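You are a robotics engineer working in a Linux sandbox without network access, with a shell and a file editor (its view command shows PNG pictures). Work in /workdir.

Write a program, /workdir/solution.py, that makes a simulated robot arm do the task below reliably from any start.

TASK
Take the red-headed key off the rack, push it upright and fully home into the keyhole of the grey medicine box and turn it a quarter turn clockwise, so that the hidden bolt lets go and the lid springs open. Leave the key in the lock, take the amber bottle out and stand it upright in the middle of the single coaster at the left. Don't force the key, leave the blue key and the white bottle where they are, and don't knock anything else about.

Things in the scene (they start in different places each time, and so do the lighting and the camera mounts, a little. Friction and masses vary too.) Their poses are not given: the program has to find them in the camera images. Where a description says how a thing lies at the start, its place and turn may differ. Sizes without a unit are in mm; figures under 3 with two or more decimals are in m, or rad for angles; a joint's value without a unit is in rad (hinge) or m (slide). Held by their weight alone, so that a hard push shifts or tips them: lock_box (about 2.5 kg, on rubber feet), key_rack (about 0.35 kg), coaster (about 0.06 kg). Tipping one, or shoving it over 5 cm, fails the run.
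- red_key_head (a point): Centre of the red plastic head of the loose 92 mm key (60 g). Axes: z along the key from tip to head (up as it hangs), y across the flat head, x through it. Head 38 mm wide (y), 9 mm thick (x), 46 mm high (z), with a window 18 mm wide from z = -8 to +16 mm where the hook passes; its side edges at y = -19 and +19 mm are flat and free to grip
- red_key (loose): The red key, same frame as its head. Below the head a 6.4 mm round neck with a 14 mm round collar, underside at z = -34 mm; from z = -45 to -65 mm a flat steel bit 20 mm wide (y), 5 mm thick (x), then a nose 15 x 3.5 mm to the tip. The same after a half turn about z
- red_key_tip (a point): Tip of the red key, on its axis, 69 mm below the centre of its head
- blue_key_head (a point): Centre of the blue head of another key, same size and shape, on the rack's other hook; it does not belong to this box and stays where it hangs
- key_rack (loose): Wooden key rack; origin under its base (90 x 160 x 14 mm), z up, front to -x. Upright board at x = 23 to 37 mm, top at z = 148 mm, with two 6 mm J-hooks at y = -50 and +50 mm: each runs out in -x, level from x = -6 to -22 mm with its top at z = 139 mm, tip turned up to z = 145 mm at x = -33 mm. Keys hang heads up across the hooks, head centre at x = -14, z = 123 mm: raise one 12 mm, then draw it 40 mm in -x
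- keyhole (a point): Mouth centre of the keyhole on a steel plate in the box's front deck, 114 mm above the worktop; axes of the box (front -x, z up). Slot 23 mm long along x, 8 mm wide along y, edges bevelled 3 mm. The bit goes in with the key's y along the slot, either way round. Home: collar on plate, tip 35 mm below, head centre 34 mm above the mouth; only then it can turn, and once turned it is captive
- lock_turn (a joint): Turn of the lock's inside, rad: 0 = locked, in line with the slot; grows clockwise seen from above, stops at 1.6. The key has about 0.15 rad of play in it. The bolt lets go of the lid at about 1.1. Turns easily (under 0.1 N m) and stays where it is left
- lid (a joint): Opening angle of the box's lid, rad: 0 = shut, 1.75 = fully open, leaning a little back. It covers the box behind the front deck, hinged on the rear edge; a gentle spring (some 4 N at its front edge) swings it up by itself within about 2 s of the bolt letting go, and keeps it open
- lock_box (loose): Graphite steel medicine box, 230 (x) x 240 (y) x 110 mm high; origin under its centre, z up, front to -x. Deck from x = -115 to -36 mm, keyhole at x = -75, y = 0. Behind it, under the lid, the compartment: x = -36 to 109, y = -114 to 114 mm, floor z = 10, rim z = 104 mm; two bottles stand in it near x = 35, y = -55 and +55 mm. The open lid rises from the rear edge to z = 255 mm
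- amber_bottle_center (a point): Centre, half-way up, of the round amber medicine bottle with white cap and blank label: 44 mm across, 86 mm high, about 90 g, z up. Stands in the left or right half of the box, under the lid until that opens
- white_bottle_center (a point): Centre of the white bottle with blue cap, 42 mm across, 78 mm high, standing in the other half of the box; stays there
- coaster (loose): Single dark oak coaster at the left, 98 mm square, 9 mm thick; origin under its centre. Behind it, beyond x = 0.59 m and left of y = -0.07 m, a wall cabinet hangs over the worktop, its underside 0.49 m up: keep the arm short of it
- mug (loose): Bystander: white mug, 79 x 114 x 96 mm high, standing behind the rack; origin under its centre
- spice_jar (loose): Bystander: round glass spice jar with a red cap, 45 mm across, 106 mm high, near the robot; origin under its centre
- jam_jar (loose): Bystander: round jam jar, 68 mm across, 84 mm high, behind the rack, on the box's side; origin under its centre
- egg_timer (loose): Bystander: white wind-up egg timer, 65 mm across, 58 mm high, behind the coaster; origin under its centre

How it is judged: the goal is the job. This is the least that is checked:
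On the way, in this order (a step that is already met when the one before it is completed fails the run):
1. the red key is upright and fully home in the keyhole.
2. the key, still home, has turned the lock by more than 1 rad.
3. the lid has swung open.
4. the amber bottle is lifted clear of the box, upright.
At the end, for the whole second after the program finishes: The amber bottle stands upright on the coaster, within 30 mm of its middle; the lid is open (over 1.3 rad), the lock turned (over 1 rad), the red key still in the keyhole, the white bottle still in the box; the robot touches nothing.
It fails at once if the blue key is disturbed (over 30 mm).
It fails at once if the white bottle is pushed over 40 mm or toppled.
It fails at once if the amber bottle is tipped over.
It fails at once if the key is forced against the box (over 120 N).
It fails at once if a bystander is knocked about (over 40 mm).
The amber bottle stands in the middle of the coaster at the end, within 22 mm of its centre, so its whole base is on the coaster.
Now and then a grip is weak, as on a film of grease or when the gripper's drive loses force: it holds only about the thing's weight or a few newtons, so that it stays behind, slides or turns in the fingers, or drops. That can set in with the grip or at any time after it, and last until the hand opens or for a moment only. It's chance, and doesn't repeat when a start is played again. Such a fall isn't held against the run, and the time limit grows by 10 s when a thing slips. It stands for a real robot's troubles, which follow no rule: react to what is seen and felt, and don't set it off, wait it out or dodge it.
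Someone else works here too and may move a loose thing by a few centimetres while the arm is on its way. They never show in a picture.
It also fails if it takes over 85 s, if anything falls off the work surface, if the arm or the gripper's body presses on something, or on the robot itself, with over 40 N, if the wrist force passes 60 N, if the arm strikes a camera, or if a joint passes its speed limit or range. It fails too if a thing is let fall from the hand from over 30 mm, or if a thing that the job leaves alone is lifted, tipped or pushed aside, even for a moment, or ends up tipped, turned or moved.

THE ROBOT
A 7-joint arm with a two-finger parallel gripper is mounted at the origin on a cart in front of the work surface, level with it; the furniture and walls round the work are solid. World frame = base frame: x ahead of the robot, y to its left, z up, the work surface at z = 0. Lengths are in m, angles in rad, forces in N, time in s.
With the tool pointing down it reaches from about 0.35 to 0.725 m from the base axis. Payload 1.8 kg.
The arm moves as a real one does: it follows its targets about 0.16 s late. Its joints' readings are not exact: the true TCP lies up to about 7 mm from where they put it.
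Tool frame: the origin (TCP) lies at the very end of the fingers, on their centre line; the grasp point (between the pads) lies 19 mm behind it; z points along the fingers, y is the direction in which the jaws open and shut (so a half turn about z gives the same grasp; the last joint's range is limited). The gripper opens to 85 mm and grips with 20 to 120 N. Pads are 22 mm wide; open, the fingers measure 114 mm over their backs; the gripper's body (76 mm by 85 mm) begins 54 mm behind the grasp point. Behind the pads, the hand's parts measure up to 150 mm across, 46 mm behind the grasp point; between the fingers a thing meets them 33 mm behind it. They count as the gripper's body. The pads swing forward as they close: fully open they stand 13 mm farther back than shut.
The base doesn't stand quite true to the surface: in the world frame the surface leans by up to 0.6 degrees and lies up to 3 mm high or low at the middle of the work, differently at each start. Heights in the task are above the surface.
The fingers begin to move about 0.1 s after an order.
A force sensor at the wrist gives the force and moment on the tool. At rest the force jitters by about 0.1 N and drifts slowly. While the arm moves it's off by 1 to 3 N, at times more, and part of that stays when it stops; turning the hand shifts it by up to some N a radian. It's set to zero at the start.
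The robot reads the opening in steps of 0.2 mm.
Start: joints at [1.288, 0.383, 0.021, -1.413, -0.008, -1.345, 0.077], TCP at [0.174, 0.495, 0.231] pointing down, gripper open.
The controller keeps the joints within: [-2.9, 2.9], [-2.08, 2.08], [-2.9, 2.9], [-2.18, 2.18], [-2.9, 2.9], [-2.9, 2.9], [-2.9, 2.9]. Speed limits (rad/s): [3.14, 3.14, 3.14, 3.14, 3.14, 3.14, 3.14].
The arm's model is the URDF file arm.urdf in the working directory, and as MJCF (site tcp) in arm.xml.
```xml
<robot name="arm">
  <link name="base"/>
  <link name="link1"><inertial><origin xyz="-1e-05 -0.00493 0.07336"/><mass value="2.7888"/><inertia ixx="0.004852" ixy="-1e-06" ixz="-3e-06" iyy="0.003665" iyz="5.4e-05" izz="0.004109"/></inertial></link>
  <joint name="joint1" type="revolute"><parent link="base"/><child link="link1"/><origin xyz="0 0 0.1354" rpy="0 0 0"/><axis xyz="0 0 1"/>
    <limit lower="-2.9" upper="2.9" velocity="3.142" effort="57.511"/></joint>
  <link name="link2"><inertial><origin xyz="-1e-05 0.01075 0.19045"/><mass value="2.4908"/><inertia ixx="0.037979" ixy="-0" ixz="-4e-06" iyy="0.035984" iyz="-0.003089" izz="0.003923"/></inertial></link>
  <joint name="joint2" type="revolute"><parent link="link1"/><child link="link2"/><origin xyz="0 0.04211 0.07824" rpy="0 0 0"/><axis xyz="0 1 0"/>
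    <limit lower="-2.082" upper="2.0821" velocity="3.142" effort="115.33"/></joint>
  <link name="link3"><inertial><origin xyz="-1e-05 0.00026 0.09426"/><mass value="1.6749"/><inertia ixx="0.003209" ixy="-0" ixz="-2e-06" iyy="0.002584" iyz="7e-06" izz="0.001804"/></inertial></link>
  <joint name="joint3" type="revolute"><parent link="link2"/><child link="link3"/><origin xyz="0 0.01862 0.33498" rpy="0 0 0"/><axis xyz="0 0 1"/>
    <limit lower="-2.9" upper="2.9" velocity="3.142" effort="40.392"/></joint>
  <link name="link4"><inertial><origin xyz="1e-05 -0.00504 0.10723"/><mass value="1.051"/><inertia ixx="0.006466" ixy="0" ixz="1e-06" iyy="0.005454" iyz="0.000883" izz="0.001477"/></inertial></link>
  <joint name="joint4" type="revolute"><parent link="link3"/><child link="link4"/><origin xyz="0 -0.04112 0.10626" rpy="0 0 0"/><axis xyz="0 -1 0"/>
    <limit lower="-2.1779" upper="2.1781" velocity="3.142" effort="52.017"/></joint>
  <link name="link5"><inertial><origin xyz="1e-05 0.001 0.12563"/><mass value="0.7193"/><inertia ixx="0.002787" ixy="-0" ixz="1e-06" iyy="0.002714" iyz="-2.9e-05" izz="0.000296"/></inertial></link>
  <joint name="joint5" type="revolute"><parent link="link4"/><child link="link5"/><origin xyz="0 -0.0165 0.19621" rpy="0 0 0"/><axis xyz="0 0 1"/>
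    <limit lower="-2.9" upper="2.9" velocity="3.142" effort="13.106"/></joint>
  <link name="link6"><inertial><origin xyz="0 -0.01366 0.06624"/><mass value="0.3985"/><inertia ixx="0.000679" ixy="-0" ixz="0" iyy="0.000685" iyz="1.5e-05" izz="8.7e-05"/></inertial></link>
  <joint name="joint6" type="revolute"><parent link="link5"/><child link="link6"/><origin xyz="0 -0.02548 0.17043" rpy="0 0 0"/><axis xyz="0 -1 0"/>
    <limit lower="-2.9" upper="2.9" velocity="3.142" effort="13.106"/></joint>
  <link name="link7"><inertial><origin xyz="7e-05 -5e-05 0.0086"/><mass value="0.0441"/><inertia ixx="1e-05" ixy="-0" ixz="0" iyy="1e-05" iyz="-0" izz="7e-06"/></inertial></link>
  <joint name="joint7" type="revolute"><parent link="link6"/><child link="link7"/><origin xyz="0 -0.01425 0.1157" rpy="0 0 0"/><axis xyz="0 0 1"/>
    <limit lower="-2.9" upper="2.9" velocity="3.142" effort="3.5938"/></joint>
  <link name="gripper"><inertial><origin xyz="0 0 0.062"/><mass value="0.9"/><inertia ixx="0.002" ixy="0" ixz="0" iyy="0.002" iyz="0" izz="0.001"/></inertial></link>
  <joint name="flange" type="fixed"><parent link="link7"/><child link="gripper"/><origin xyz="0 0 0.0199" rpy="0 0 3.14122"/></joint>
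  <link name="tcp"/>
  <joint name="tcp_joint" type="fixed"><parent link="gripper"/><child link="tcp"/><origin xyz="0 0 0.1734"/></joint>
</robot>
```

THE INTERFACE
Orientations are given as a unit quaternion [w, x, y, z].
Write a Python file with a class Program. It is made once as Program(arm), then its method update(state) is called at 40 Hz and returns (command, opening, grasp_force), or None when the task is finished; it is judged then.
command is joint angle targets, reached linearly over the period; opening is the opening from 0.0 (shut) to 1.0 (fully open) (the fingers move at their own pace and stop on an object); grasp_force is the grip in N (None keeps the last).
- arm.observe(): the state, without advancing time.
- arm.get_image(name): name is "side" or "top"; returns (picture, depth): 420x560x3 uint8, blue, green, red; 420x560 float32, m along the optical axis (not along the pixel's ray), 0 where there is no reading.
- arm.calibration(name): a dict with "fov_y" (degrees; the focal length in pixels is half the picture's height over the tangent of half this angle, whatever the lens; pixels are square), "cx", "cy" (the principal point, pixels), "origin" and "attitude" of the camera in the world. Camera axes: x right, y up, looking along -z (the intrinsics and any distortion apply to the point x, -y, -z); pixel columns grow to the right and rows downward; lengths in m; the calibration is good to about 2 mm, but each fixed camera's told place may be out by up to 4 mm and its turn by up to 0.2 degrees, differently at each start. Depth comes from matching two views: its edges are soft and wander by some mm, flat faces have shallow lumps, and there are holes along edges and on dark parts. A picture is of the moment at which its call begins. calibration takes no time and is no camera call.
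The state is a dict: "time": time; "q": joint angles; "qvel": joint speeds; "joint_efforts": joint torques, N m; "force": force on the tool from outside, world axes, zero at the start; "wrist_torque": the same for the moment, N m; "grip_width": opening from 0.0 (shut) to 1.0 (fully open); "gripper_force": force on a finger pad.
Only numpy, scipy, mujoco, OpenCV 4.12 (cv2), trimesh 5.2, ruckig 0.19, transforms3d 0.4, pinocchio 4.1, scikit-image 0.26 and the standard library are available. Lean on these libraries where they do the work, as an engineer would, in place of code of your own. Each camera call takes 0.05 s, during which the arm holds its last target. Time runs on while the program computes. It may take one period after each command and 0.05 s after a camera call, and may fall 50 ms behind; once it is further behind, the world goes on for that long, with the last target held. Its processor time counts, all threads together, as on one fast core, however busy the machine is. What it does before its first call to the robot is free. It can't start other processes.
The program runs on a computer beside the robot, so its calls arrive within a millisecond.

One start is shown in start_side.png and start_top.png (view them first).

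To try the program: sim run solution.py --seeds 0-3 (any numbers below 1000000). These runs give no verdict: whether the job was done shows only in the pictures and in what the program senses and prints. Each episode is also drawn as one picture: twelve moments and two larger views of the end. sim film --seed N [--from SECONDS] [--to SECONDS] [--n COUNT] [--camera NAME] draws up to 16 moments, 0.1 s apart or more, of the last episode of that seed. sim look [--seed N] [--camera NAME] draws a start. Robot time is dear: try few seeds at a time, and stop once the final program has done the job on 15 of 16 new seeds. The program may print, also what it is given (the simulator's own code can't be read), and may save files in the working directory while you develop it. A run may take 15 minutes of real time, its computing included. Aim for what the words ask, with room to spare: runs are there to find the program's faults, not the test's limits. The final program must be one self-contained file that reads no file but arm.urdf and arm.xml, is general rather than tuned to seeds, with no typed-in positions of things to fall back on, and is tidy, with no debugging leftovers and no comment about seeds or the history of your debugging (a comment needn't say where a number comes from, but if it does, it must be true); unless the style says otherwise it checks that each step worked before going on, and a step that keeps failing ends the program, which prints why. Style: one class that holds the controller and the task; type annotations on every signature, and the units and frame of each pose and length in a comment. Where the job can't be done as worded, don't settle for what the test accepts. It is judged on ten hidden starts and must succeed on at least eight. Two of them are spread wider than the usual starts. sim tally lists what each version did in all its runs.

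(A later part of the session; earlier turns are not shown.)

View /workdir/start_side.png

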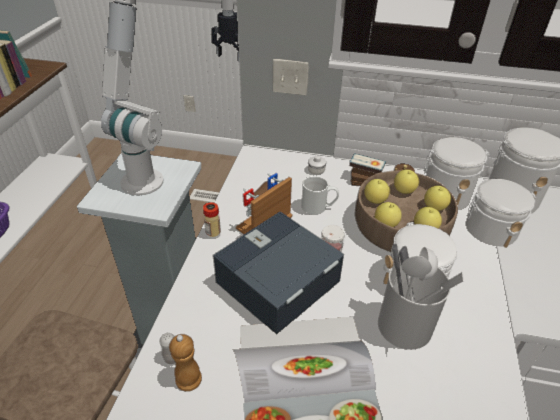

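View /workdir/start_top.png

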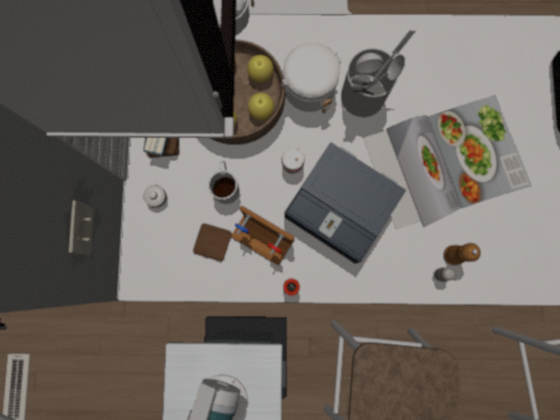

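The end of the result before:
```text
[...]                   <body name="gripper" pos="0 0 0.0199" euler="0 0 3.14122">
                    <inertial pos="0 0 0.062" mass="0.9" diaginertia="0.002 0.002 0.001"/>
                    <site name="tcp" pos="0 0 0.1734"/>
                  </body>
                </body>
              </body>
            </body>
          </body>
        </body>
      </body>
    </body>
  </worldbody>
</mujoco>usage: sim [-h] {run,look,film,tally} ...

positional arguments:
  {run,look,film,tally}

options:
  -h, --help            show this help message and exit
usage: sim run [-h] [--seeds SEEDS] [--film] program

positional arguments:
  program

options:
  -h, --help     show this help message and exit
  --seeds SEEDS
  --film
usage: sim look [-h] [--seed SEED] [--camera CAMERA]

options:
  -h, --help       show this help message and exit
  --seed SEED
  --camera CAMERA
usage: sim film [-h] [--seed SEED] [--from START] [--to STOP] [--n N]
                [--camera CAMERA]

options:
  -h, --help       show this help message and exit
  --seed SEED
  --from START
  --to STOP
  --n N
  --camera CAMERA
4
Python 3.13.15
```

```bash
cd /workdir; mkdir -p data; cat > grab.py <<'E'
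import numpy as np, pickle, time, os
class Program:
    def __init__(s, arm):
        d={}
        for n in ('side','top'):
            d[n]=[arm.get_image(n) for _ in range(4)]
            d[n+'_cal']=arm.calibration(n)
            print(d[n+'_cal'])
        d['state']=arm.observe(); print(d['state'])
        k=len(os.listdir('data'))
        pickle.dump(d,open(f'data/s{k}.pkl','wb')); print('saved',k)
    def update(s,state): return None
E
time sim run grab.py --seeds 0-5; ls data pics; sim tally
```

```text
seed 0: ran (1.7 s)
  peaks (forces smoothed over 0.04 s; joint_speed as a share of its limit): {'wrist_N': 0.36, 'joint_speed': 0.02}
  printed:
    {'fov_y': 48.277154156921306, 'cx': 280.69872847791515, 'cy': 214.64191355864114, 'origin': array([ 0.66251262, -1.13802135,  0.94868361]), 'attitude': array([0.90511623, 0.41752818, 0.04063608, 0.06916314])}
    {'fov_y': 45.280984059868, 'cx': 278.4914184242828, 'cy': 206.51915597735712, 'origin': array([ 0.32812781, -0.13801705,  1.40218189]), 'attitude': array([ 0.70674767,  0.05036249, -0.04780635, -0.70404965])}
    {'time': 0.4, 'q': array([ 1.28991757,  0.38901696,  0.02599036, -1.41730047, -0.00154187,
           -1.34220669,  0.0740926 ]), 'qvel': array([ 0.00046343, -0.00034109,  0.00145786, -0.00059023,  0.0027947 ,
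           -0.00025008, -0.00236162]), 'joint_efforts': array([ -0.21281752, -17.66673203,  -0.79426856,   7.27187507,
            -0.34012045,  -0.07570033,   0.02644368]), 'force': array([-0.12894472, -0.11821453,  0.2679538 ]), 'wrist_torque': array([-0.01766159,  0.00237711, -0.00336232]), 'gripper_force': 0.0, 'grip_width': 0.9989461358313818}
    saved 1
seed 1: ran (1.7 s)
  peaks (forces smoothed over 0.04 s; joint_speed as a share of its limit): {'wrist_N': 0.32, 'joint_speed': 0.02}
  printed:
    {'fov_y': 48.277154156921306, 'cx': 280.69872847791515, 'cy': 214.64191355864114, 'origin': array([ 0.6879442 , -1.12699185,  0.97337684]), 'attitude': array([0.9107724 , 0.40232006, 0.04501976, 0.08127374])}
    {'fov_y': 45.280984059868, 'cx': 278.4914184242828, 'cy': 206.51915597735712, 'origin': array([ 0.34170341, -0.14089323,  1.39773162]), 'attitude': array([-0.69941111, -0.03485009,  0.04015011,  0.71273946])}
    {'time': 0.4, 'q': array([ 1.29107673,  0.38901107,  0.02591683, -1.41353315,  0.00355617,
           -1.34226481,  0.0768387 ]), 'qvel': array([ 0.00189884, -0.00018403,  0.00194629, -0.00059371,  0.0173471 ,
            0.00029787, -0.00039003]), 'joint_efforts': array([-5.25539312e-01, -1.75253519e+01, -7.53176778e-01,  1.06275524e+01,
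           -3.18760382e-01, -9.46705681e-03, -1.35295164e-02]), 'force': array([0.42120485, 0.14161835, 0.2001821 ]), 'wrist_torque': array([ 0.00657843, -0.01028919,  0.01026233]), 'gripper_force': 0.0, 'grip_width': 0.9989461358313818}
    saved 2
seed 2: ran (1.7 s)
  peaks (forces smoothed over 0.04 s; joint_speed as a share of its limit): {'wrist_N': 0.06, 'joint_speed': 0.0}
  printed:
    {'fov_y': 48.277154156921306, 'cx': 280.69872847791515, 'cy': 214.64191355864114, 'origin': array([ 0.68270112, -1.14051019,  0.96208305]), 'attitude': array([0.90302305, 0.42179372, 0.03877727, 0.07166415])}
    {'fov_y': 45.280984059868, 'cx': 278.4914184242828, 'cy': 206.51915597735712, 'origin': array([ 0.31215008, -0.15809729,  1.42217797]), 'attitude': array([-0.69488   , -0.05195966,  0.0440317 ,  0.71589328])}
    {'time': 0.4, 'q': array([ 1.28802463,  0.38909013,  0.02586278, -1.41375536,  0.00369642,
           -1.34221851,  0.07525832]), 'qvel': array([ 0.00024591,  0.00154008,  0.00047902,  0.00076885, -0.00293683,
            0.00018646,  0.00045557]), 'joint_efforts': array([ -0.16045033, -17.77033344,  -0.74719713,  10.97158501,
            -0.44868233,  -0.16290603,   0.09186391]), 'force': array([ 0.12350678, -0.21876052, -0.09253704]), 'wrist_torque': array([-0.01151081, -0.01081845,  0.00290482]), 'gripper_force': 0.0, 'grip_width': 0.9989461358313818}
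    saved 0
seed 3: ran (1.7 s)
  peaks (forces smoothed over 0.04 s; joint_speed as a share of its limit): {'wrist_N': 0.39, 'joint_speed': 0.01}
  printed:
    {'fov_y': 48.277154156921306, 'cx': 280.69872847791515, 'cy': 214.64191355864114, 'origin': array([ 0.65244318, -1.13993416,  0.96191815]), 'attitude': array([0.90610917, 0.41388808, 0.0217849 , 0.08478354])}
    {'fov_y': 45.280984059868, 'cx': 278.4914184242828, 'cy': 206.51915597735712, 'origin': array([ 0.31607533, -0.15285509,  1.41434621]), 'attitude': array([-0.70097319, -0.04915919,  0.0438958 ,  0.71013598])}
    {'time': 0.4, 'q': array([ 1.28596033e+00,  3.83319275e-01,  2.56960630e-02, -1.41350628e+00,
           -8.75726783e-04, -1.34219586e+00,  7.56105057e-02]), 'qvel': array([-0.00034944,  0.00011133,  0.00091831,  0.00951255, -0.01002699,
            0.00172581,  0.00045355]), 'joint_efforts': array([ 9.78277191e-02, -2.24955789e+01, -7.34431456e-01,  1.06522032e+01,
           -4.21481632e-01, -1.25903949e-01,  8.84515478e-03]), 'force': array([ 0.02680284,  0.16640372, -0.2512112 ]), 'wrist_torque': array([ 0.01487935, -0.01585408, -0.00698472]), 'gripper_force': 0.0, 'grip_width': 0.9989461358313818}
    saved 3
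seed 4: ran (1.7 s)
  peaks (forces smoothed over 0.04 s; joint_speed as a share of its limit): {'wrist_N': 0.44, 'joint_speed': 0.02}
  printed:
    {'fov_y': 48.277154156921306, 'cx': 280.69872847791515, 'cy': 214.64191355864114, 'origin': array([ 0.67472984, -1.12384232,  0.97870031]), 'attitude': array([0.90809097, 0.40873832, 0.03208752, 0.08528868])}
    {'fov_y': 45.280984059868, 'cx': 278.4914184242828, 'cy': 206.51915597735712, 'origin': array([ 0.34011303, -0.14069911,  1.39791524]), 'attitude': array([-0.69449254, -0.04469022,  0.05086693,  0.71630681])}
    {'time': 0.4, 'q': array([ 1.29114211,  0.38900654,  0.02569131, -1.41356099,  0.00359918,
           -1.34228603,  0.07387232]), 'qvel': array([-1.52510057e-03,  1.50538253e-03,  9.48944943e-04,  2.11466401e-03,
           -1.31407814e-02,  3.66579862e-03, -5.09364144e-05]), 'joint_efforts': array([ -0.31127868, -17.48543471,  -0.97435472,  10.77415661,
            -0.39218459,  -0.06097268,   0.01919584]), 'force': array([-0.0500895 , -0.0035921 ,  0.03724945]), 'wrist_torque': array([-0.01092438, -0.02237338,  0.00507593]), 'gripper_force': 0.0, 'grip_width': 0.9989461358313818}
    saved 5
seed 5: ran (1.7 s)
  peaks (forces smoothed over 0.04 s; joint_speed as a share of its limit): {'wrist_N': 0.57, 'joint_speed': 0.02}
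  printed:
    {'fov_y': 48.277154156921306, 'cx': 280.69872847791515, 'cy': 214.64191355864114, 'origin': array([ 0.6921066, -1.1457254,  0.949812 ]), 'attitude': array([0.90138333, 0.42312933, 0.0453356 , 0.08008959])}
    {'fov_y': 45.280984059868, 'cx': 278.4914184242828, 'cy': 206.51915597735712, 'origin': array([ 0.30597145, -0.15484183,  1.42256027]), 'attitude': array([-0.69851432, -0.05368315,  0.04947949,  0.71186209])}
    {'time': 0.4, 'q': array([ 1.29050132,  0.38904617,  0.02601571, -1.41730467, -0.00167446,
           -1.34200644,  0.07279707]), 'qvel': array([ 0.00169669,  0.00097106,  0.00119659,  0.00124476,  0.00226088,
           -0.00264814, -0.00065903]), 'joint_efforts': array([ -0.20270982, -17.69251864,  -0.8438225 ,   7.3119547 ,
            -0.33752392,  -0.16384992,  -0.05946633]), 'force': array([ 0.56096711, -0.11182928,  0.34097453]), 'wrist_torque': array([-0.00462248, -0.04722626,  0.00474118]), 'gripper_force': 0.0, 'grip_width': 0.9989461358313818}
    saved 4
6 run
data:
s0.pkl
s1.pkl
s2.pkl
s3.pkl
s4.pkl
s5.pkl

pics:
version 1, grab.py: 6 runs, on seeds 0-5; peak wrist force 1 N, highest fall 0 mm, largest shift of a thing to be left alone 0 mm
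The program as it stands hasn't run.

real	0m29.155s
user	0m0.037s
sys	0m0.005s
```

```bash
cd /workdir; cat > v.py <<'E'
import pickle,numpy as np,cv2
D=[pickle.load(open(f'data/s{k}.pkl','rb')) for k in range(6)]
cv2.imwrite('pics/a.png',np.vstack([np.hstack([d['top'][0][0] for d in D[i:i+3]]) for i in (0,3)]))
cv2.imwrite('pics/b.png',np.vstack([np.hstack([d['side'][0][0] for d in D[i:i+3]]) for i in (0,3)]))
d=D[1]
def dv(z,lo,hi): 
    c=cv2.applyColorMap((np.clip((z-lo)/(hi-lo),0,1)*255).astype('u1'),cv2.COLORMAP_TURBO); c[z==0]=0; return c
up=lambda a:cv2.resize(a,None,fx=4,fy=4,interpolation=cv2.INTER_NEAREST)
r=(slice(130,310),slice(180,420)); r2=(slice(150,330),slice(160,400))
cv2.imwrite('pics/c.png',np.vstack([np.hstack([up(d['top'][0][0][r]),up(dv(d['top'][0][1][r],1.2,1.45))]),np.hstack([up(d['side'][0][0][r2]),up(dv(d['side'][0][1][r2],1.1,1.7))])]))
for n in('top','side'):
  z=np.array([x[1] for x in d[n]]); ok=(z>0).all(0); print(n,np.median(z.std(0)[ok]), np.array([x[0] for x in d[n]]).std(0).mean())
E
python3 v.py
```

View /workdir/pics/a.png

View /workdir/pics/b.png

View /workdir/pics/c.png

```text
top 0.0025283387 1.0187058307062138
side 0.002680425 0.9368669890467229
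```

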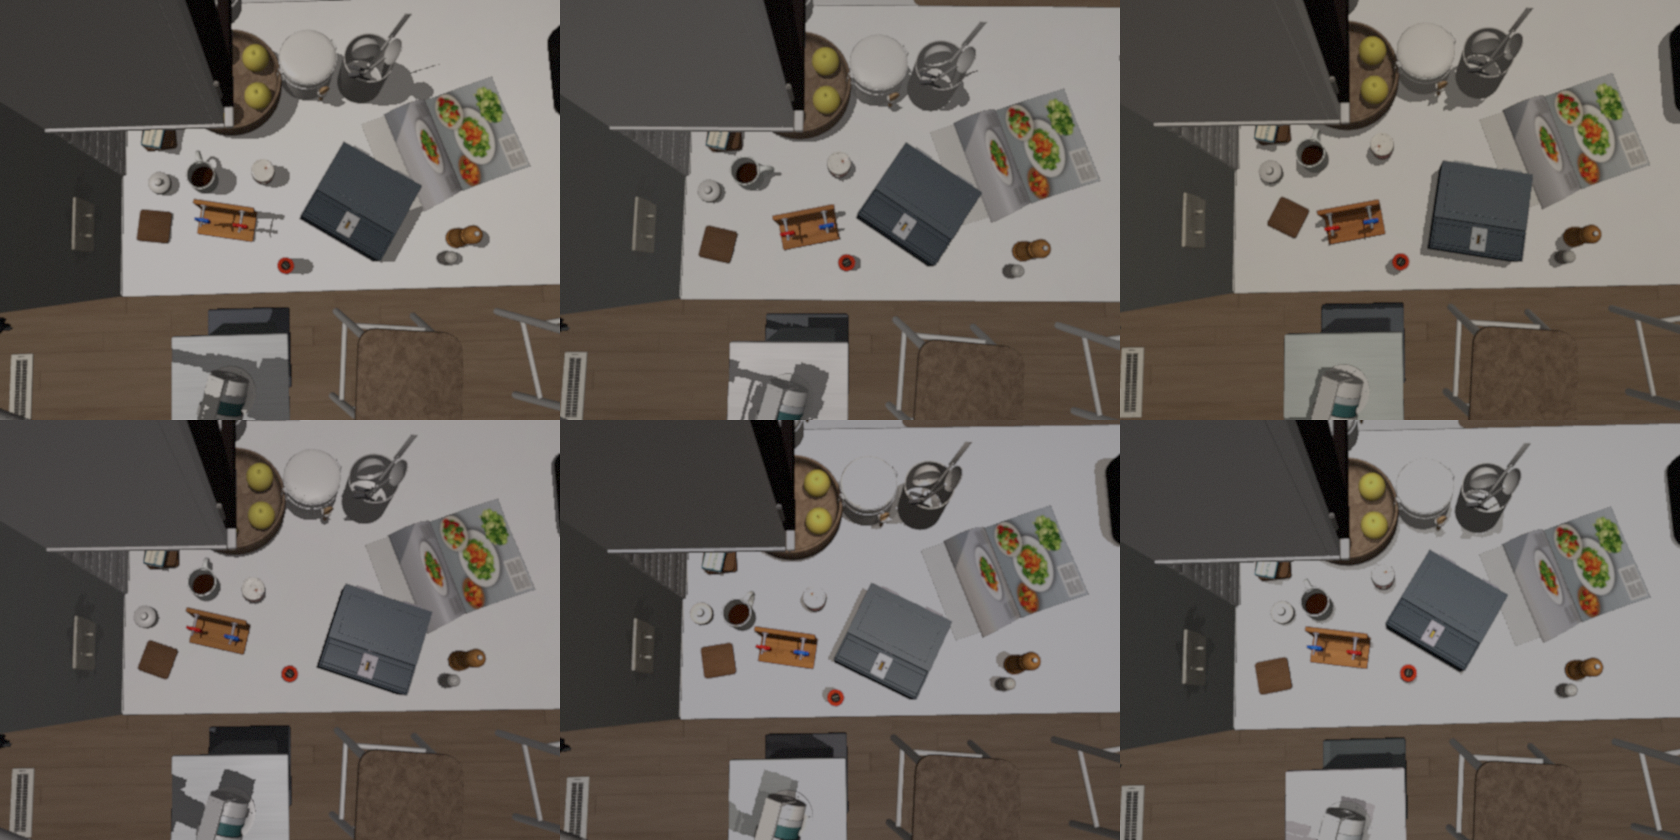

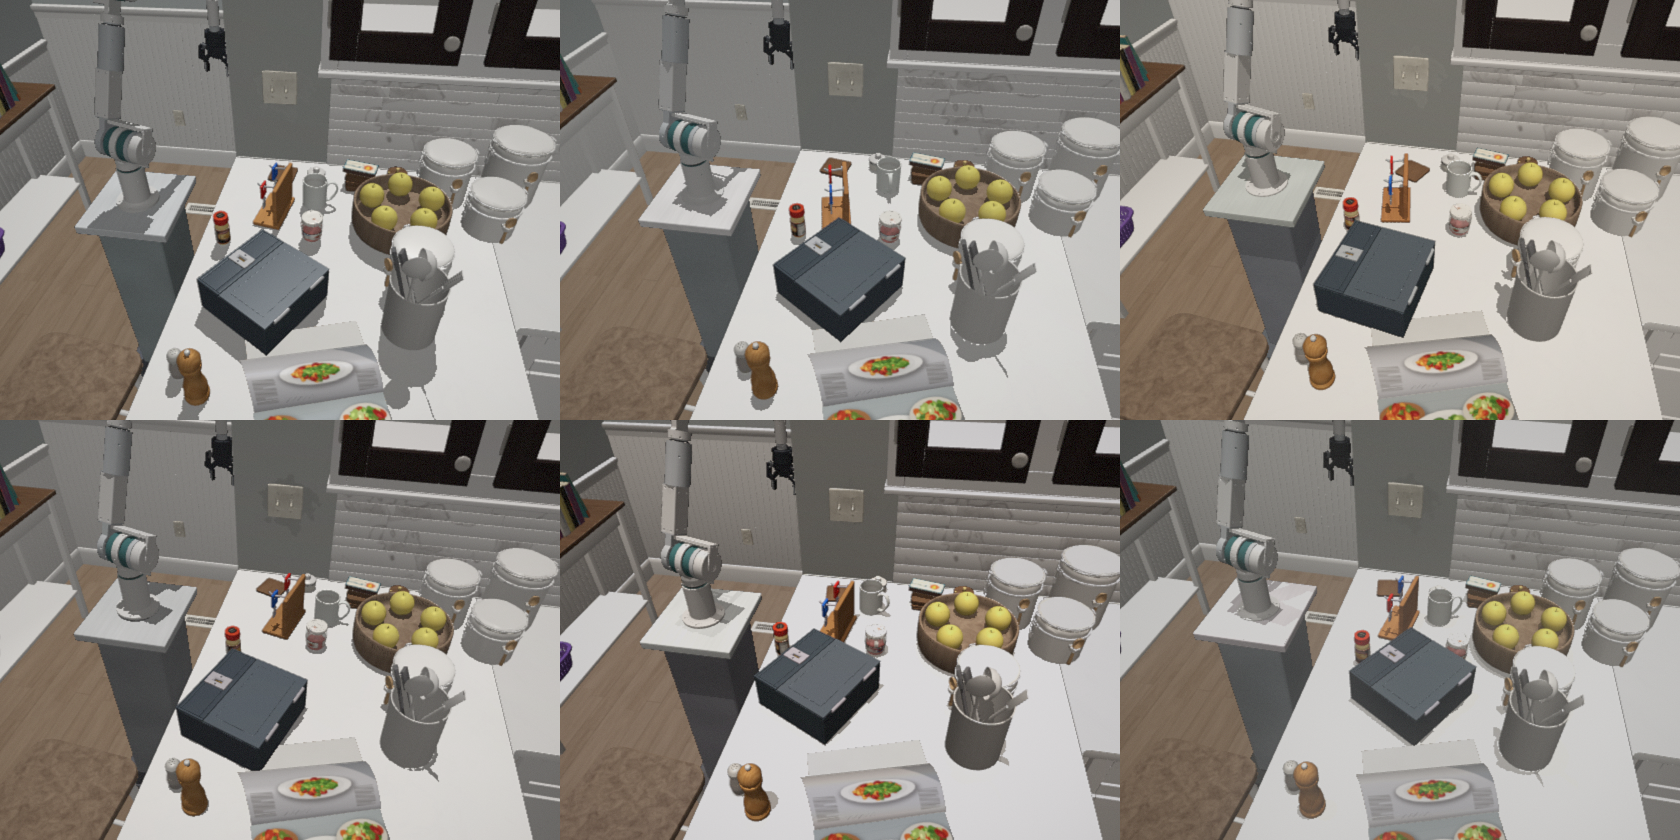

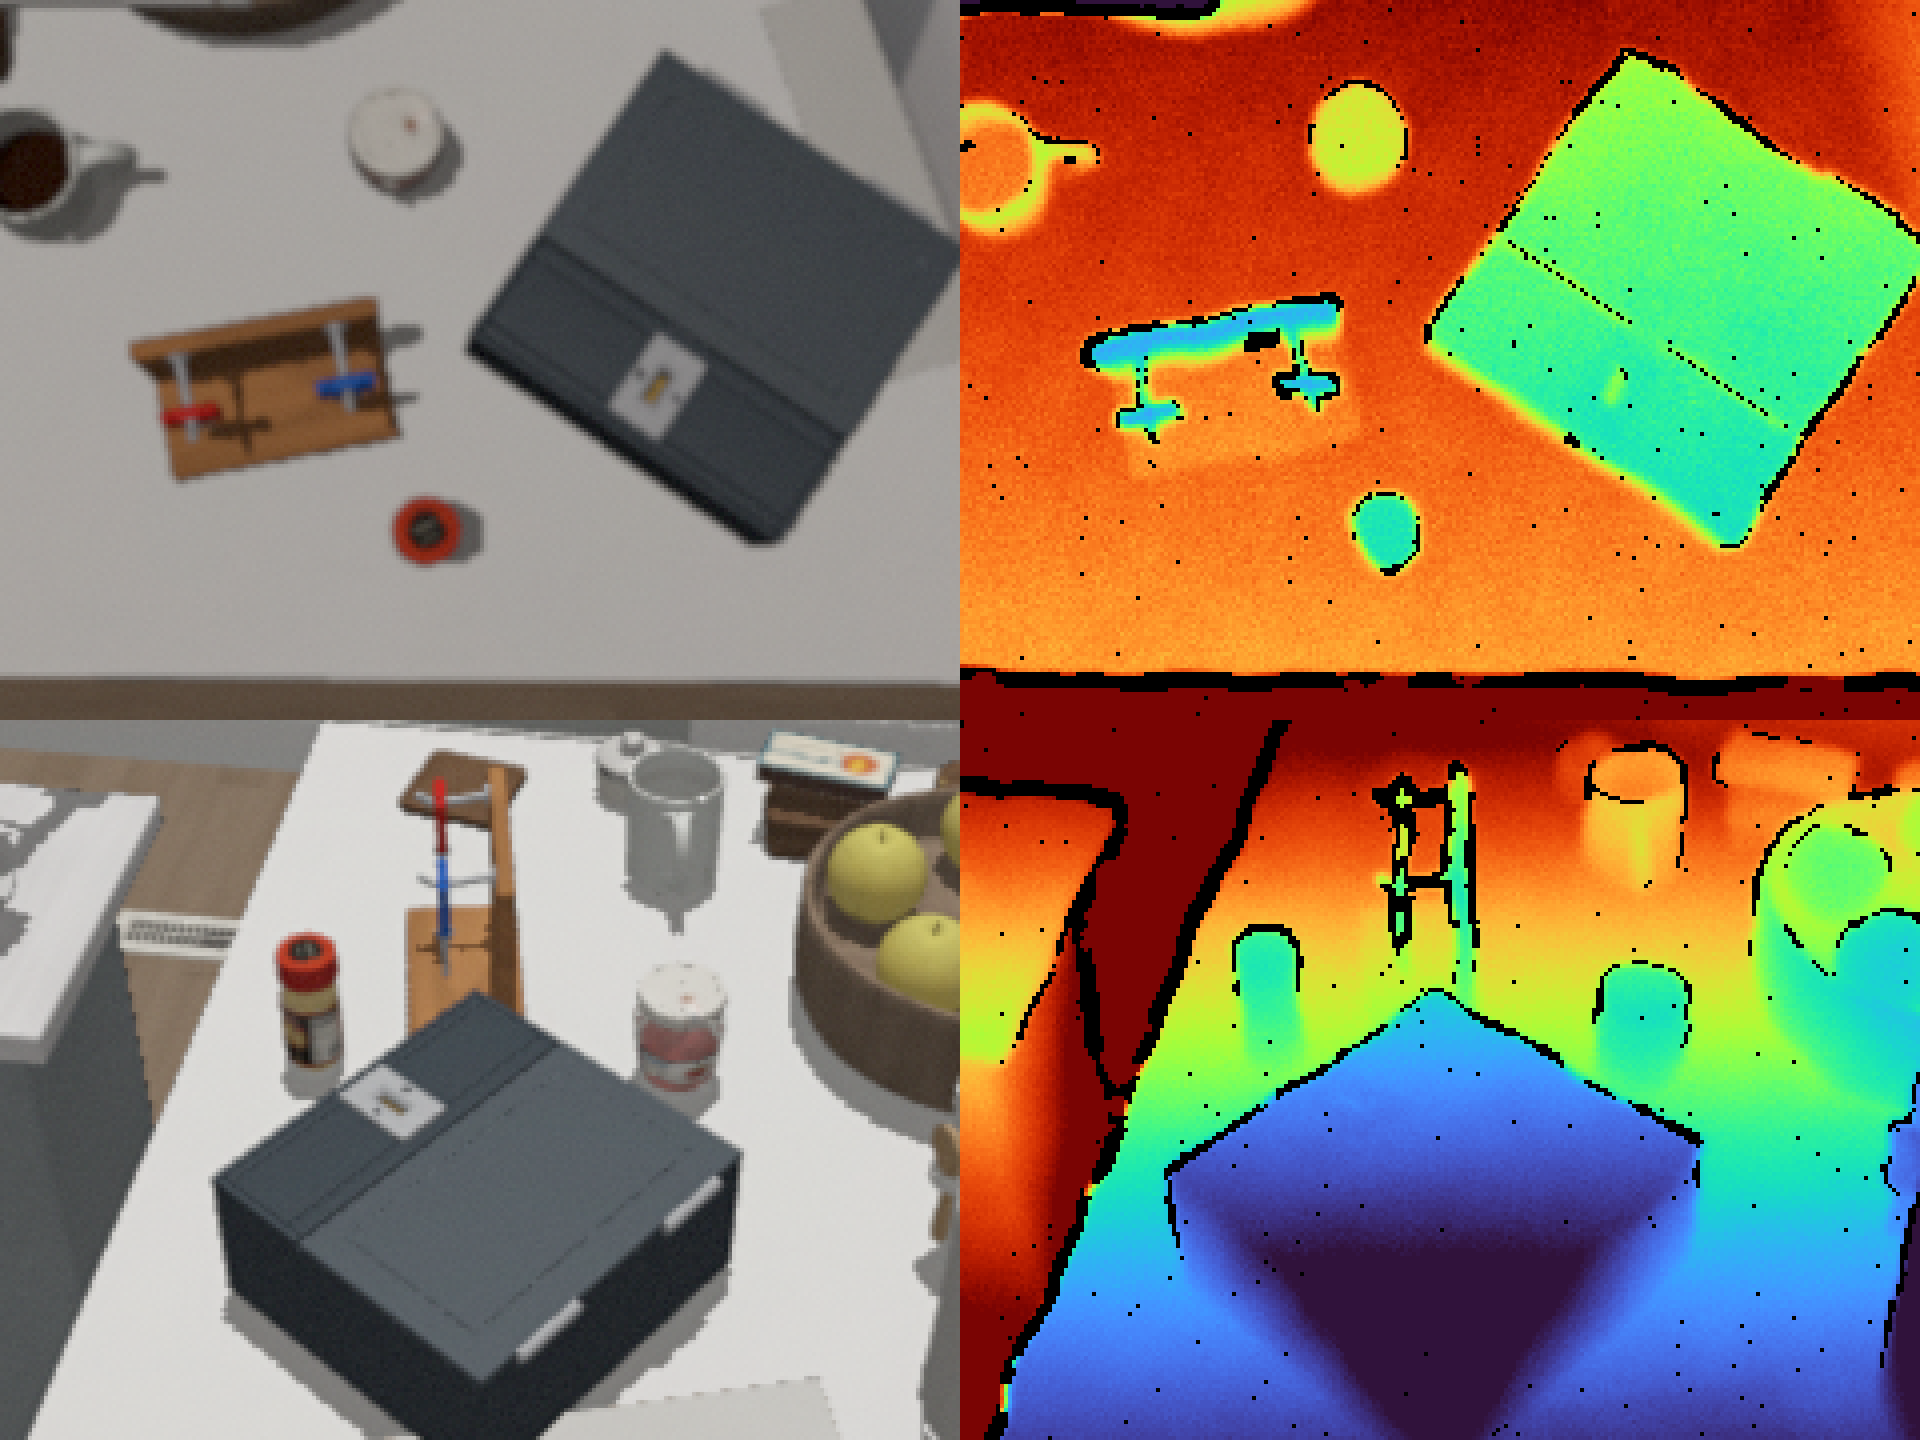

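```bash
cd /workdir; cat > cm.py <<'E'
import pickle,numpy as np,cv2
from scipy.spatial.transform import Rotation as Rot
def cam(c):
    f=210/np.tan(np.radians(c['fov_y'])/2); R=Rot.from_quat(c['attitude'],scalar_first=True).as_matrix()@np.diag([1,-1,-1.])
    return f,R,np.array(c['origin'])
def cloud(z,c):
    f,R,o=cam(c); v,u=np.mgrid[:420,:560]
    return np.dstack([(u-c['cx'])/f*z,(v-c['cy'])/f*z,z])@R.T+o
def proj(P,c):
    f,R,o=cam(c); p=(P-o)@R; return p[...,:2]/p[...,2:]*f+[c['cx'],c['cy']]
def med(fr):
    z=np.array([x[1] for x in fr]); n=(z>0).sum(0); return np.mean([x[0] for x in fr],0), np.where(n==len(z),z.mean(0),0)
def ortho(img,c,h,x0,x1,y0,y1,res):
    X,Y=np.meshgrid(np.arange(x1,x0,-res),np.arange(y1,y0,-res),indexing='ij'); uv=proj(np.dstack([X,Y,0*X+h]),c).astype('f4')
    return cv2.remap(img.astype('f4'),uv[...,0],uv[...,1],cv2.INTER_CUBIC)
E
cat > v.py <<'E'
from cm import *
D=[pickle.load(open(f'data/s{k}.pkl','rb')) for k in range(6)]
out=[]
for d in D:
  for n in('top','side'):
    im,z=med(d[n]);P=cloud(z,d[n+'_cal']); ok=(z>0)&(abs(P[...,2])<.015)&(P[...,0]>.28)&(P[...,0]<.8)&(P[...,1]<.25)&(P[...,1]>-.7)
    p=P[ok]; A=np.c_[p[:,0]-.45,p[:,1]+.1,np.ones(len(p))]; w=np.ones(len(p),bool)
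    for _ in range(5):
        k=np.linalg.lstsq(A[w],p[w,2],rcond=None)[0]; r=p[:,2]-A@k; w=abs(r)<.003
    H=P[...,2]-(P[...,0]-.45)*k[0]-(P[...,1]+.1)*k[1]-k[2]
    b=(z>0)&(abs(H-.11)<.01)&(im.mean(2)<100)&(P[...,1]<-.15)&(P[...,1]>-.5)&(P[...,0]<.65)
    print(n,(k*1000).round(1),r[w].std().round(4),np.median(H[b]).round(4))
    if d is D[0] or d is D[1]: out.append(cv2.applyColorMap((np.clip(H/.012+.5,0,1)*255).astype('u1'),cv2.COLORMAP_TURBO))
cv2.imwrite('pics/b.png',np.vstack([np.hstack(out[:2]),np.hstack(out[2:])]))
d=D[0]; M=np.zeros((700,900,3),'u1'); Hm=np.full((700,900),-1.)
for n in('top','side'):
    im,z=med(d[n]);P=cloud(z,d[n+'_cal'])[z>0]; P=P[P[:,2]>-.05]
    i=((1.1-P[:,0])/.002).astype(int); j=((.9-P[:,1])/.002).astype(int); ok=(i>=0)&(i<700)&(j>=0)&(j<900)
    np.maximum.at(Hm,(i[ok],j[ok]),P[ok,2])
Hm=cv2.dilate(Hm,np.ones((2,2)))
M=cv2.applyColorMap((np.clip(Hm/.6,0,1)*255).astype('u1'),cv2.COLORMAP_TURBO);M[Hm<-.5]=0
for x in np.arange(-.2,1.1,.1): cv2.line(M,(0,int((1.1-x)/.002)),(900,int((1.1-x)/.002)),(90,90,90));cv2.putText(M,f'{x:.1f}',(0,int((1.1-x)/.002)),0,.4,(255,255,255))
for y in np.arange(-.8,.9,.1): cv2.line(M,(int((.9-y)/.002),0),(int((.9-y)/.002),700),(90,90,90));cv2.putText(M,f'{y:.1f}',(int((.9-y)/.002),690),0,.4,(255,255,255))
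cv2.imwrite('pics/a.png',cv2.resize(M,None,fx=1.6,fy=1.6))
cv2.imwrite('pics/c.png',np.vstack([np.hstack([ortho(med(d[n])[0],d[n+'_cal'],.112,.3,.66,-.56,-.12,.0014) for d in D]) for n in('top','side')]+[np.hstack([ortho(med(d['top'])[0],d['top_cal'],.146,.3,.56,-.14,.30,.0014) for d in D])])*1.4)
E
python3 v.py
```

View /workdir/pics/a.png

View /workdir/pics/b.png

View /workdir/pics/c.png

```text
top [4.6 7.9 1.1] 0.0015 0.1104
side [8.2 8.7 1.6] 0.0015 0.1101
top [1.4 3.7 4.4] 0.0015 0.1105
side [-0.3  6.9  5.4] 0.0014 0.1101
top [-8.3  0.8 -1.1] 0.0015 0.1102
side [-3.4 -3.5 -2.3] 0.0015 0.1104
top [ 9.7 -0.1  1.2] 0.0015 0.11
side [15.2 -2.5 -9.1] 0.0015 0.1106
top [ 0.4  7.2 -1.4] 0.0015 0.1099
side [3.1 8.8 2.1] 0.0014 0.1096
top [-3.6 -3.2 -3.7] 0.0015 0.1101
side [-5.1 -0.   3.2] 0.0015 0.1095
[ WARN:0@1.230] global loadsave.cpp:1063 imwrite_ Unsupported depth image for selected encoder is fallbacked to CV_8U.
```

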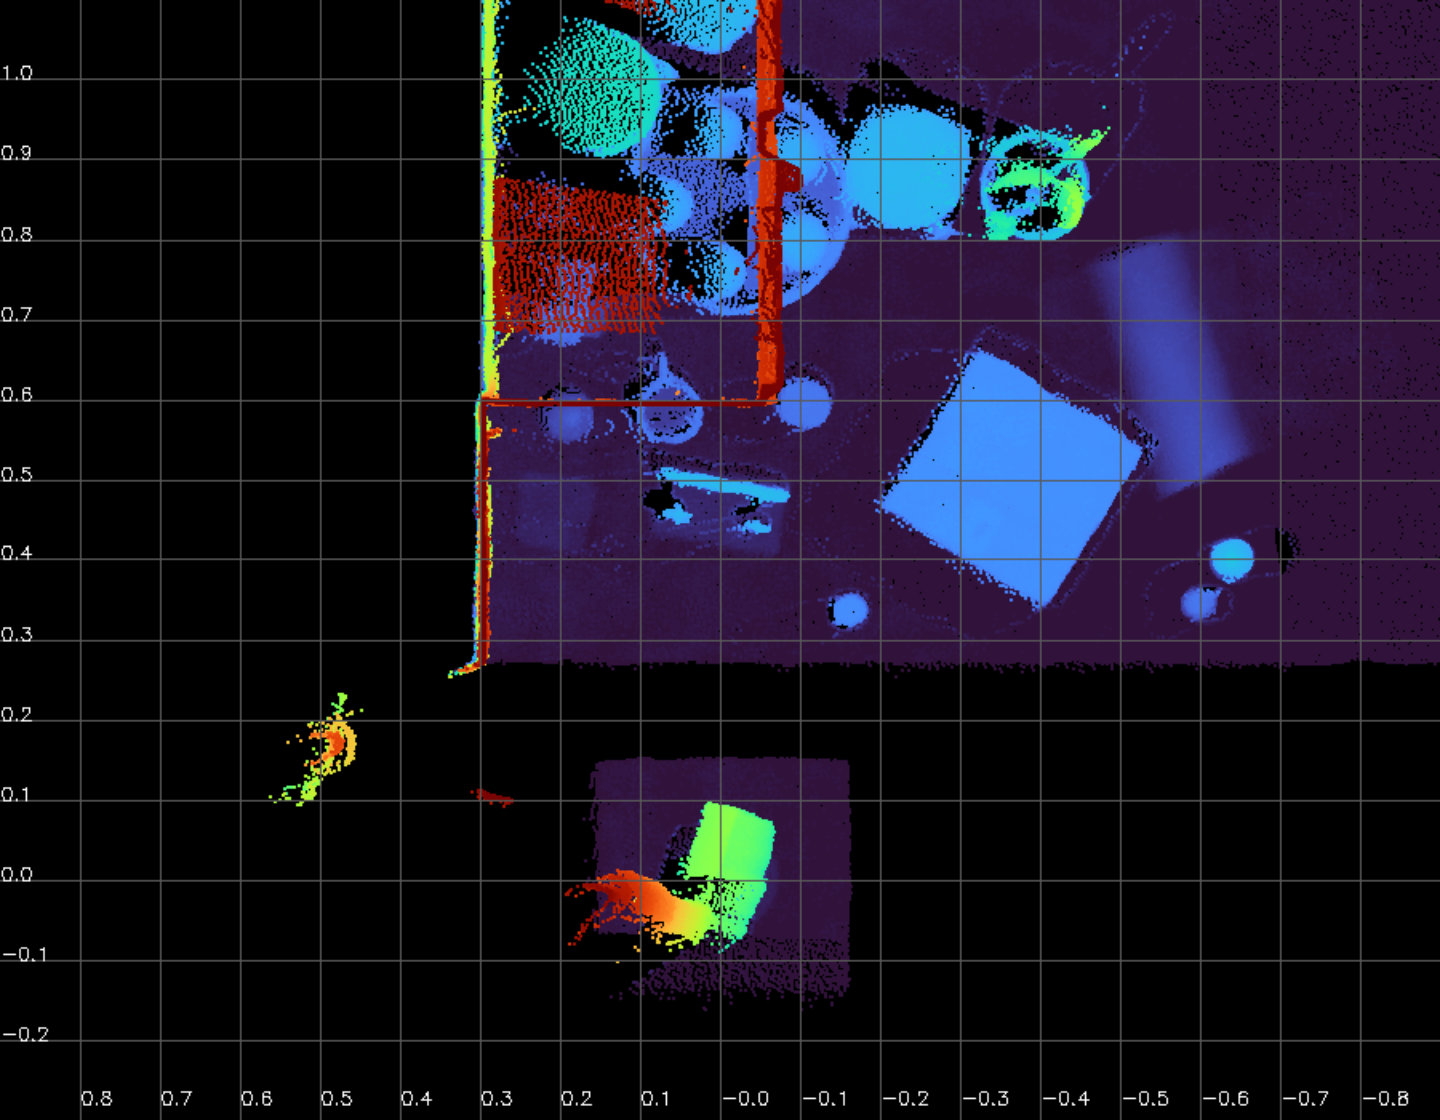

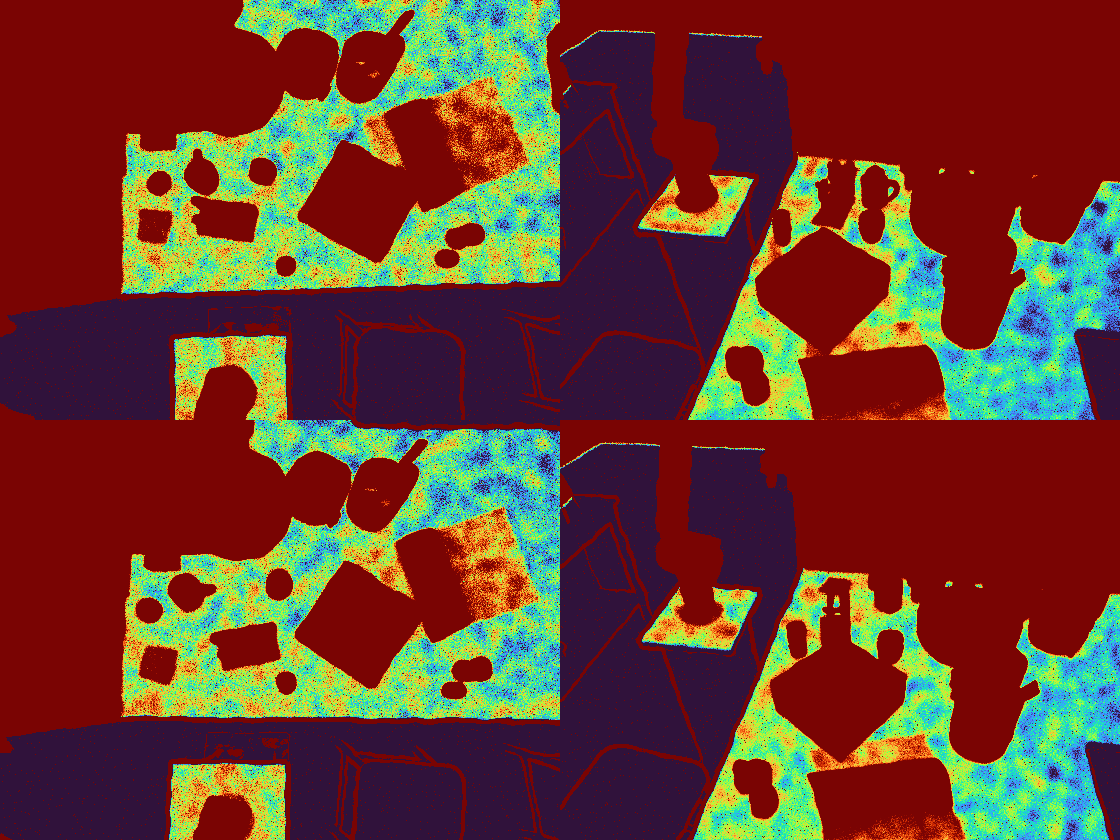

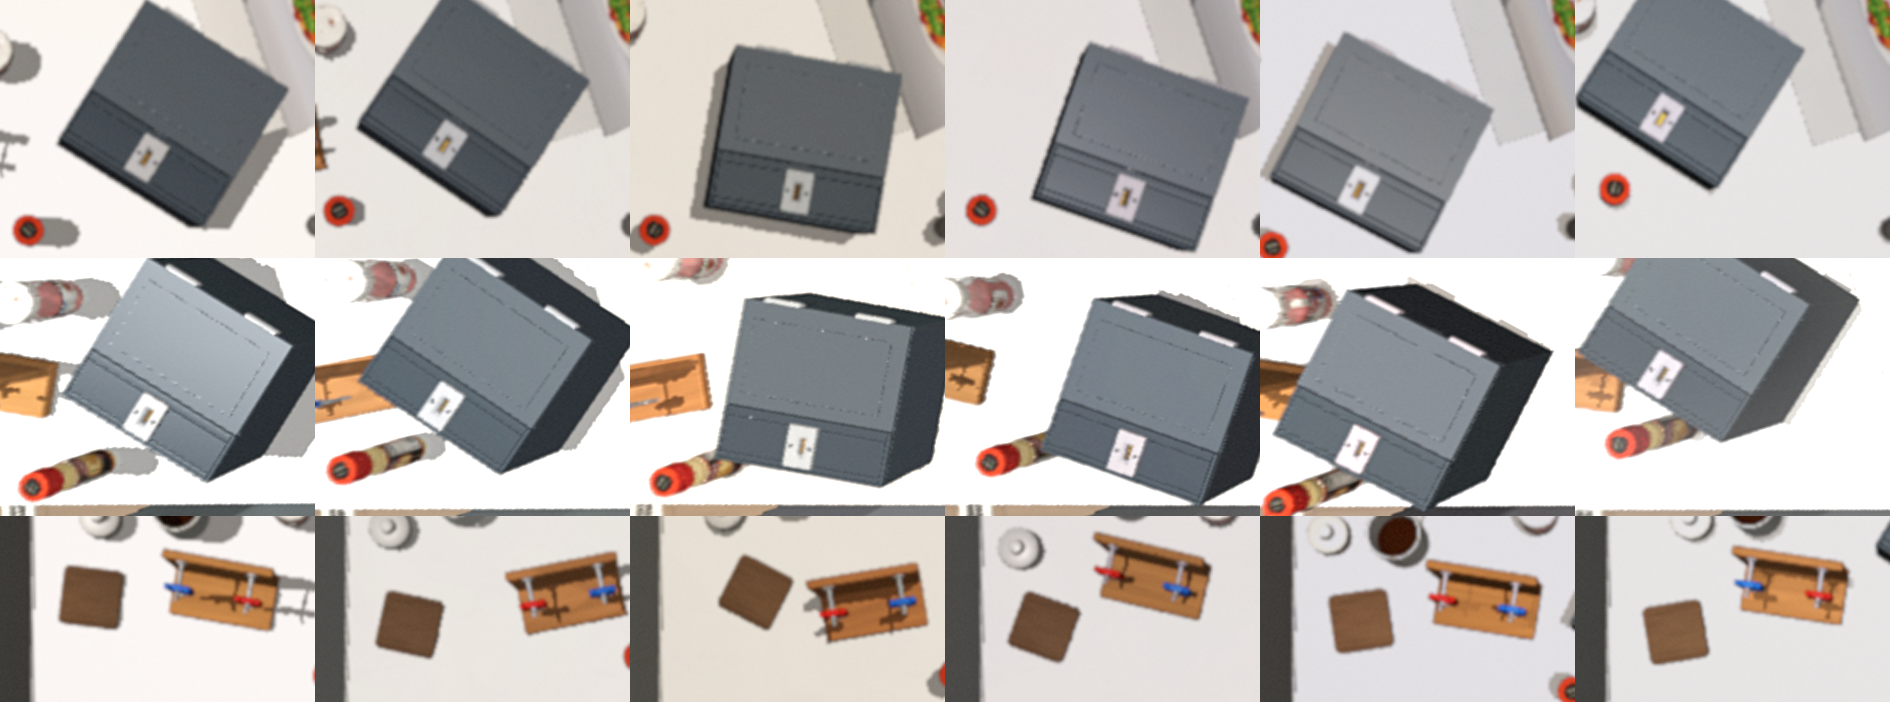

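```bash
cd /workdir; cat > probe.py <<'E'
import numpy as np, pickle, mujoco
from scipy.spatial.transform import Rotation as Rot
def down(yaw):
    y=np.array([np.cos(yaw),np.sin(yaw),0]); z=np.array([0,0,-1.]); return np.c_[np.cross(y,z),y,z]
class Program:
    def __init__(s,arm):
        s.arm=arm; s.m=mujoco.MjModel.from_xml_path('arm.xml'); s.d=mujoco.MjData(s.m)
        s.st=arm.observe(); s.q=s.st['q'].copy(); s.p,s.R=s.fk(s.q); print(s.p,s.R); s.o=1.; s.log=[]; s.shots=[]; s.g=s.run()
    def fk(s,q):
        s.d.qpos[:]=q; mujoco.mj_kinematics(s.m,s.d); mujoco.mj_comPos(s.m,s.d); return s.d.site_xpos[0].copy(),s.d.site_xmat[0].reshape(3,3).copy()
    def ik(s):
        J=np.zeros((6,7))
        for _ in range(3):
            p,R=s.fk(s.q); mujoco.mj_jacSite(s.m,s.d,J[:3],J[3:],0)
            e=np.r_[s.p-p,Rot.from_matrix(s.R@R.T).as_rotvec()]; Ji=J.T@np.linalg.inv(J@J.T+1e-5*np.eye(6))
            n=np.zeros(7); n[2]=-.02*s.q[2]; s.q=s.q+Ji@e+n-Ji@J@n
    def move(s,p,R,T):
        p0,R0=s.p,s.R; w=Rot.from_matrix(R@R0.T).as_rotvec(); n=int(T*40)
        for i in range(1,n+1):
            t=i/n; a=t**3*(10-15*t+6*t*t); s.p=p0+a*(np.array(p)-p0); s.R=Rot.from_rotvec(a*w).as_matrix()@R0; yield
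    def wait(s,T):
        for _ in range(int(T*40)): yield
    def shot(s):
        yield from s.wait(.7)
        d={n:[s.arm.get_image(n) for _ in range(2)] for n in('top','side')}; d['q']=s.st['q']; d['fk']=s.fk(s.st['q']); d['w']=s.st['grip_width']; s.shots.append(d)
        print(s.st['time'],((d['fk'][0]-s.p)*1000).round(1),((s.st['q']-s.q)*1000).round(1),s.st['force'].round(1),s.q.round(2))
    def run(s):
        yield from s.shot()
        yaw=np.arctan2(s.R[1,1],s.R[0,1]); print(yaw); s.o=0
        yield from s.move([.11,.24,.34],down(yaw),1.4)
        y0=yaw-1.25
        yield from s.move([.34,0,.27],down(y0),1.6)
        yield from s.shot()
        for p,y,t in [([.35,0,.15],0,0),([.35,0,.15],1.,0),([.35,0,.15],0,.55),([.35,0,.15],0,-.55),([.35,0,.15],0,0),([.42,0,.22],0,0),([.45,-.33,.2],-.6,0),([.45,-.33,.2],1.,0),([.45,-.33,.2],-.6,.55)]:
            yield from s.move(p,Rot.from_rotvec([t,0,0]).as_matrix()@down(y0+y),1.3); yield from s.shot()
        yield from s.move([.5,-.36,.13],down(y0-.6),1.2)
        yield from s.wait(.5); f0=s.st['force'][2]
        while s.st['force'][2]-f0<15 and s.p[2]>.09: s.p=s.p-[0,0,.0002]; yield
        yield from s.shot()
        yield from s.move([.5,-.36,.18],s.R,1.); s.o=.75
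        yield from s.shot()
        pickle.dump(dict(log=s.log,shots=s.shots,cal={n:s.arm.calibration(n) for n in('top','side')}),open('probe.pkl','wb'))
    def update(s,st):
        s.st=st
        try: next(s.g)
        except StopIteration: return None
        s.ik(); s.log.append((st,s.q.copy(),s.p.copy(),s.fk(st['q'])[0])); return s.q,s.o,40.
E
sim run probe.py --seeds 2; ls pics; python3 -c "import matplotlib"
```

```text
seed 2: stopped at 32.07 s: the program stopped with an error, or used up its computing time (32.07 s)
  peaks (forces smoothed over 0.04 s; joint_speed as a share of its limit): {'wrist_N': 18.8, 'joint_speed': 0.71}
  printed:
    Traceback (most recent call last):
      File "/workdir/probe.py", line 45, in update
        try: next(s.g)
             ~~~~^^^^^
      File "/workdir/probe.py", line 42, in run
        pickle.dump(dict(log=s.log,shots=s.shots,cal={n:s.arm.calibration(n) for n in('top','side')}),open('probe.pkl','wb'))
        ~~~~~~~~~~~^^^^^^^^^^^^^^^^^^^^^^^^^^^^^^^^^^^^^^^^^^^^^^^^^^^^^^^^^^^^^^^^^^^^^^^^^^^^^^^^^^^^^^^^^^^^^^^^^^^^^^^^^^
    OSError: [Errno 27] File too large
    [0.16866114 0.49797496 0.22757129] [[ 3.28287779e-01  9.44474794e-01 -1.39462531e-02]
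     [ 9.44567901e-01 -3.28316009e-01  2.79861824e-04]
     [-4.31445571e-03 -1.32650582e-02 -9.99902707e-01]]
    0.7 [-0.3  0.2 -0. ] [-1.7 -0.4  2.8 -0.4 -0.3  0.3  0.7] [0.4 0.1 0. ] [ 1.3   0.39  0.01 -1.41  0.01 -1.34  0.07]
    -0.33455079023582046
    4.6 [ 0.2 -0.4 -0. ] [ 25.8   3.5 -25.6   3.3  -0.8   0.7   1.2] [-0.9 -0.5  0.3] [ 0.24 -0.03 -0.13 -1.81 -0.   -1.36  0.13]
    6.8 [-0.1  0.1 -0.4] [ 2.6  1.4 -2.7  0.4  0.7  0.  -0.5] [-0.8 -0.7 -0.2] [ 0.12  0.09 -0.01 -2.04  0.   -1.01  0.12]
    9.0 [-1.1 -0.2 -0.2] [-2.  -1.7  2.3 -2.7 -0.5 -0.  -0. ] [ 0.  -0.4 -0. ] [ 0.1   0.08  0.01 -2.05 -0.   -1.01 -0.88]
    11.2 [-0.   0.4 -0.1] [ 6.4  1.9 -7.   1.2  1.9 -1.3 -1.3] [-0.9 -0.5 -0.2] [-0.33  0.23 -0.03 -1.96  0.56 -1.22 -0.61]
    13.4 [-0.7 -0.1 -0.2] [-8.4 -1.5  9.7 -2.   0.  -2.1  2.7] [-1.  -0.5  0.7] [ 0.48  0.22  0.04 -2.08 -0.52 -1.19  0.82]
    15.6 [1.2 0.2 0.8] [ 4.3  0.6 -4.1  3.1 -0.  -0.1 -1.4] [-1.4 -0.6  0.3] [ 0.12  0.09 -0.02 -2.04  0.   -1.01  0.12]
    17.8 [ 0.  -0.1 -0. ] [-1.2 -0.1  1.1 -0.2 -0.2  0.1  0.1] [-1.  -0.8 -0.1] [ 0.08  0.16  0.   -1.74 -0.   -1.24  0.1 ]
    20.0 [ 1.6 -0.3  0.2] [ 6.3  3.6 -7.4  5.4  2.7 -0.8 -2.7] [-1.7 -0.7  0.2] [-0.55  0.48 -0.03 -1.35  0.01 -1.31  0.04]
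    22.2 [-0.1  0.2  0. ] [-8.1 -2.2 12.6 -2.8 -5.8 -0.1  4.6] [-0.2 -0.4  0.2] [-0.6   0.47  0.05 -1.37 -0.02 -1.3  -1.53]
    24.4 [-0.2 -0.  -0.6] [ 2.9  2.4 -5.2  1.7  1.4 -1.9 -0.9] [-1.7 -1.  -0.4] [-0.77  0.77 -0.02 -0.95  0.4  -1.81 -0.15]
    29.975 [-0.  -0.   5.5] [ 1.4 -6.1 -1.1  5.  -1.1 -9.3 -0.1] [-4.6  3.2 18.4] [-0.56  0.68 -0.   -1.29  0.   -1.17  0.05]
    31.875 [-0.2 -0.4 -0.1] [-1.5 -0.1  1.3 -0.1 -0.6  0.1  0.4] [-1.8 -0.3 -0.4] [-0.57  0.62  0.   -1.17 -0.   -1.34  0.05]
seed 2 drawn, picture: /workdir/pics/film_7_2.png
1 run
a.png
b.png
c.png
film_7_2.png
Traceback (most recent call last):
  File "<string>", line 1, in <module>
    import matplotlib
ModuleNotFoundError: No module named 'matplotlib'
```

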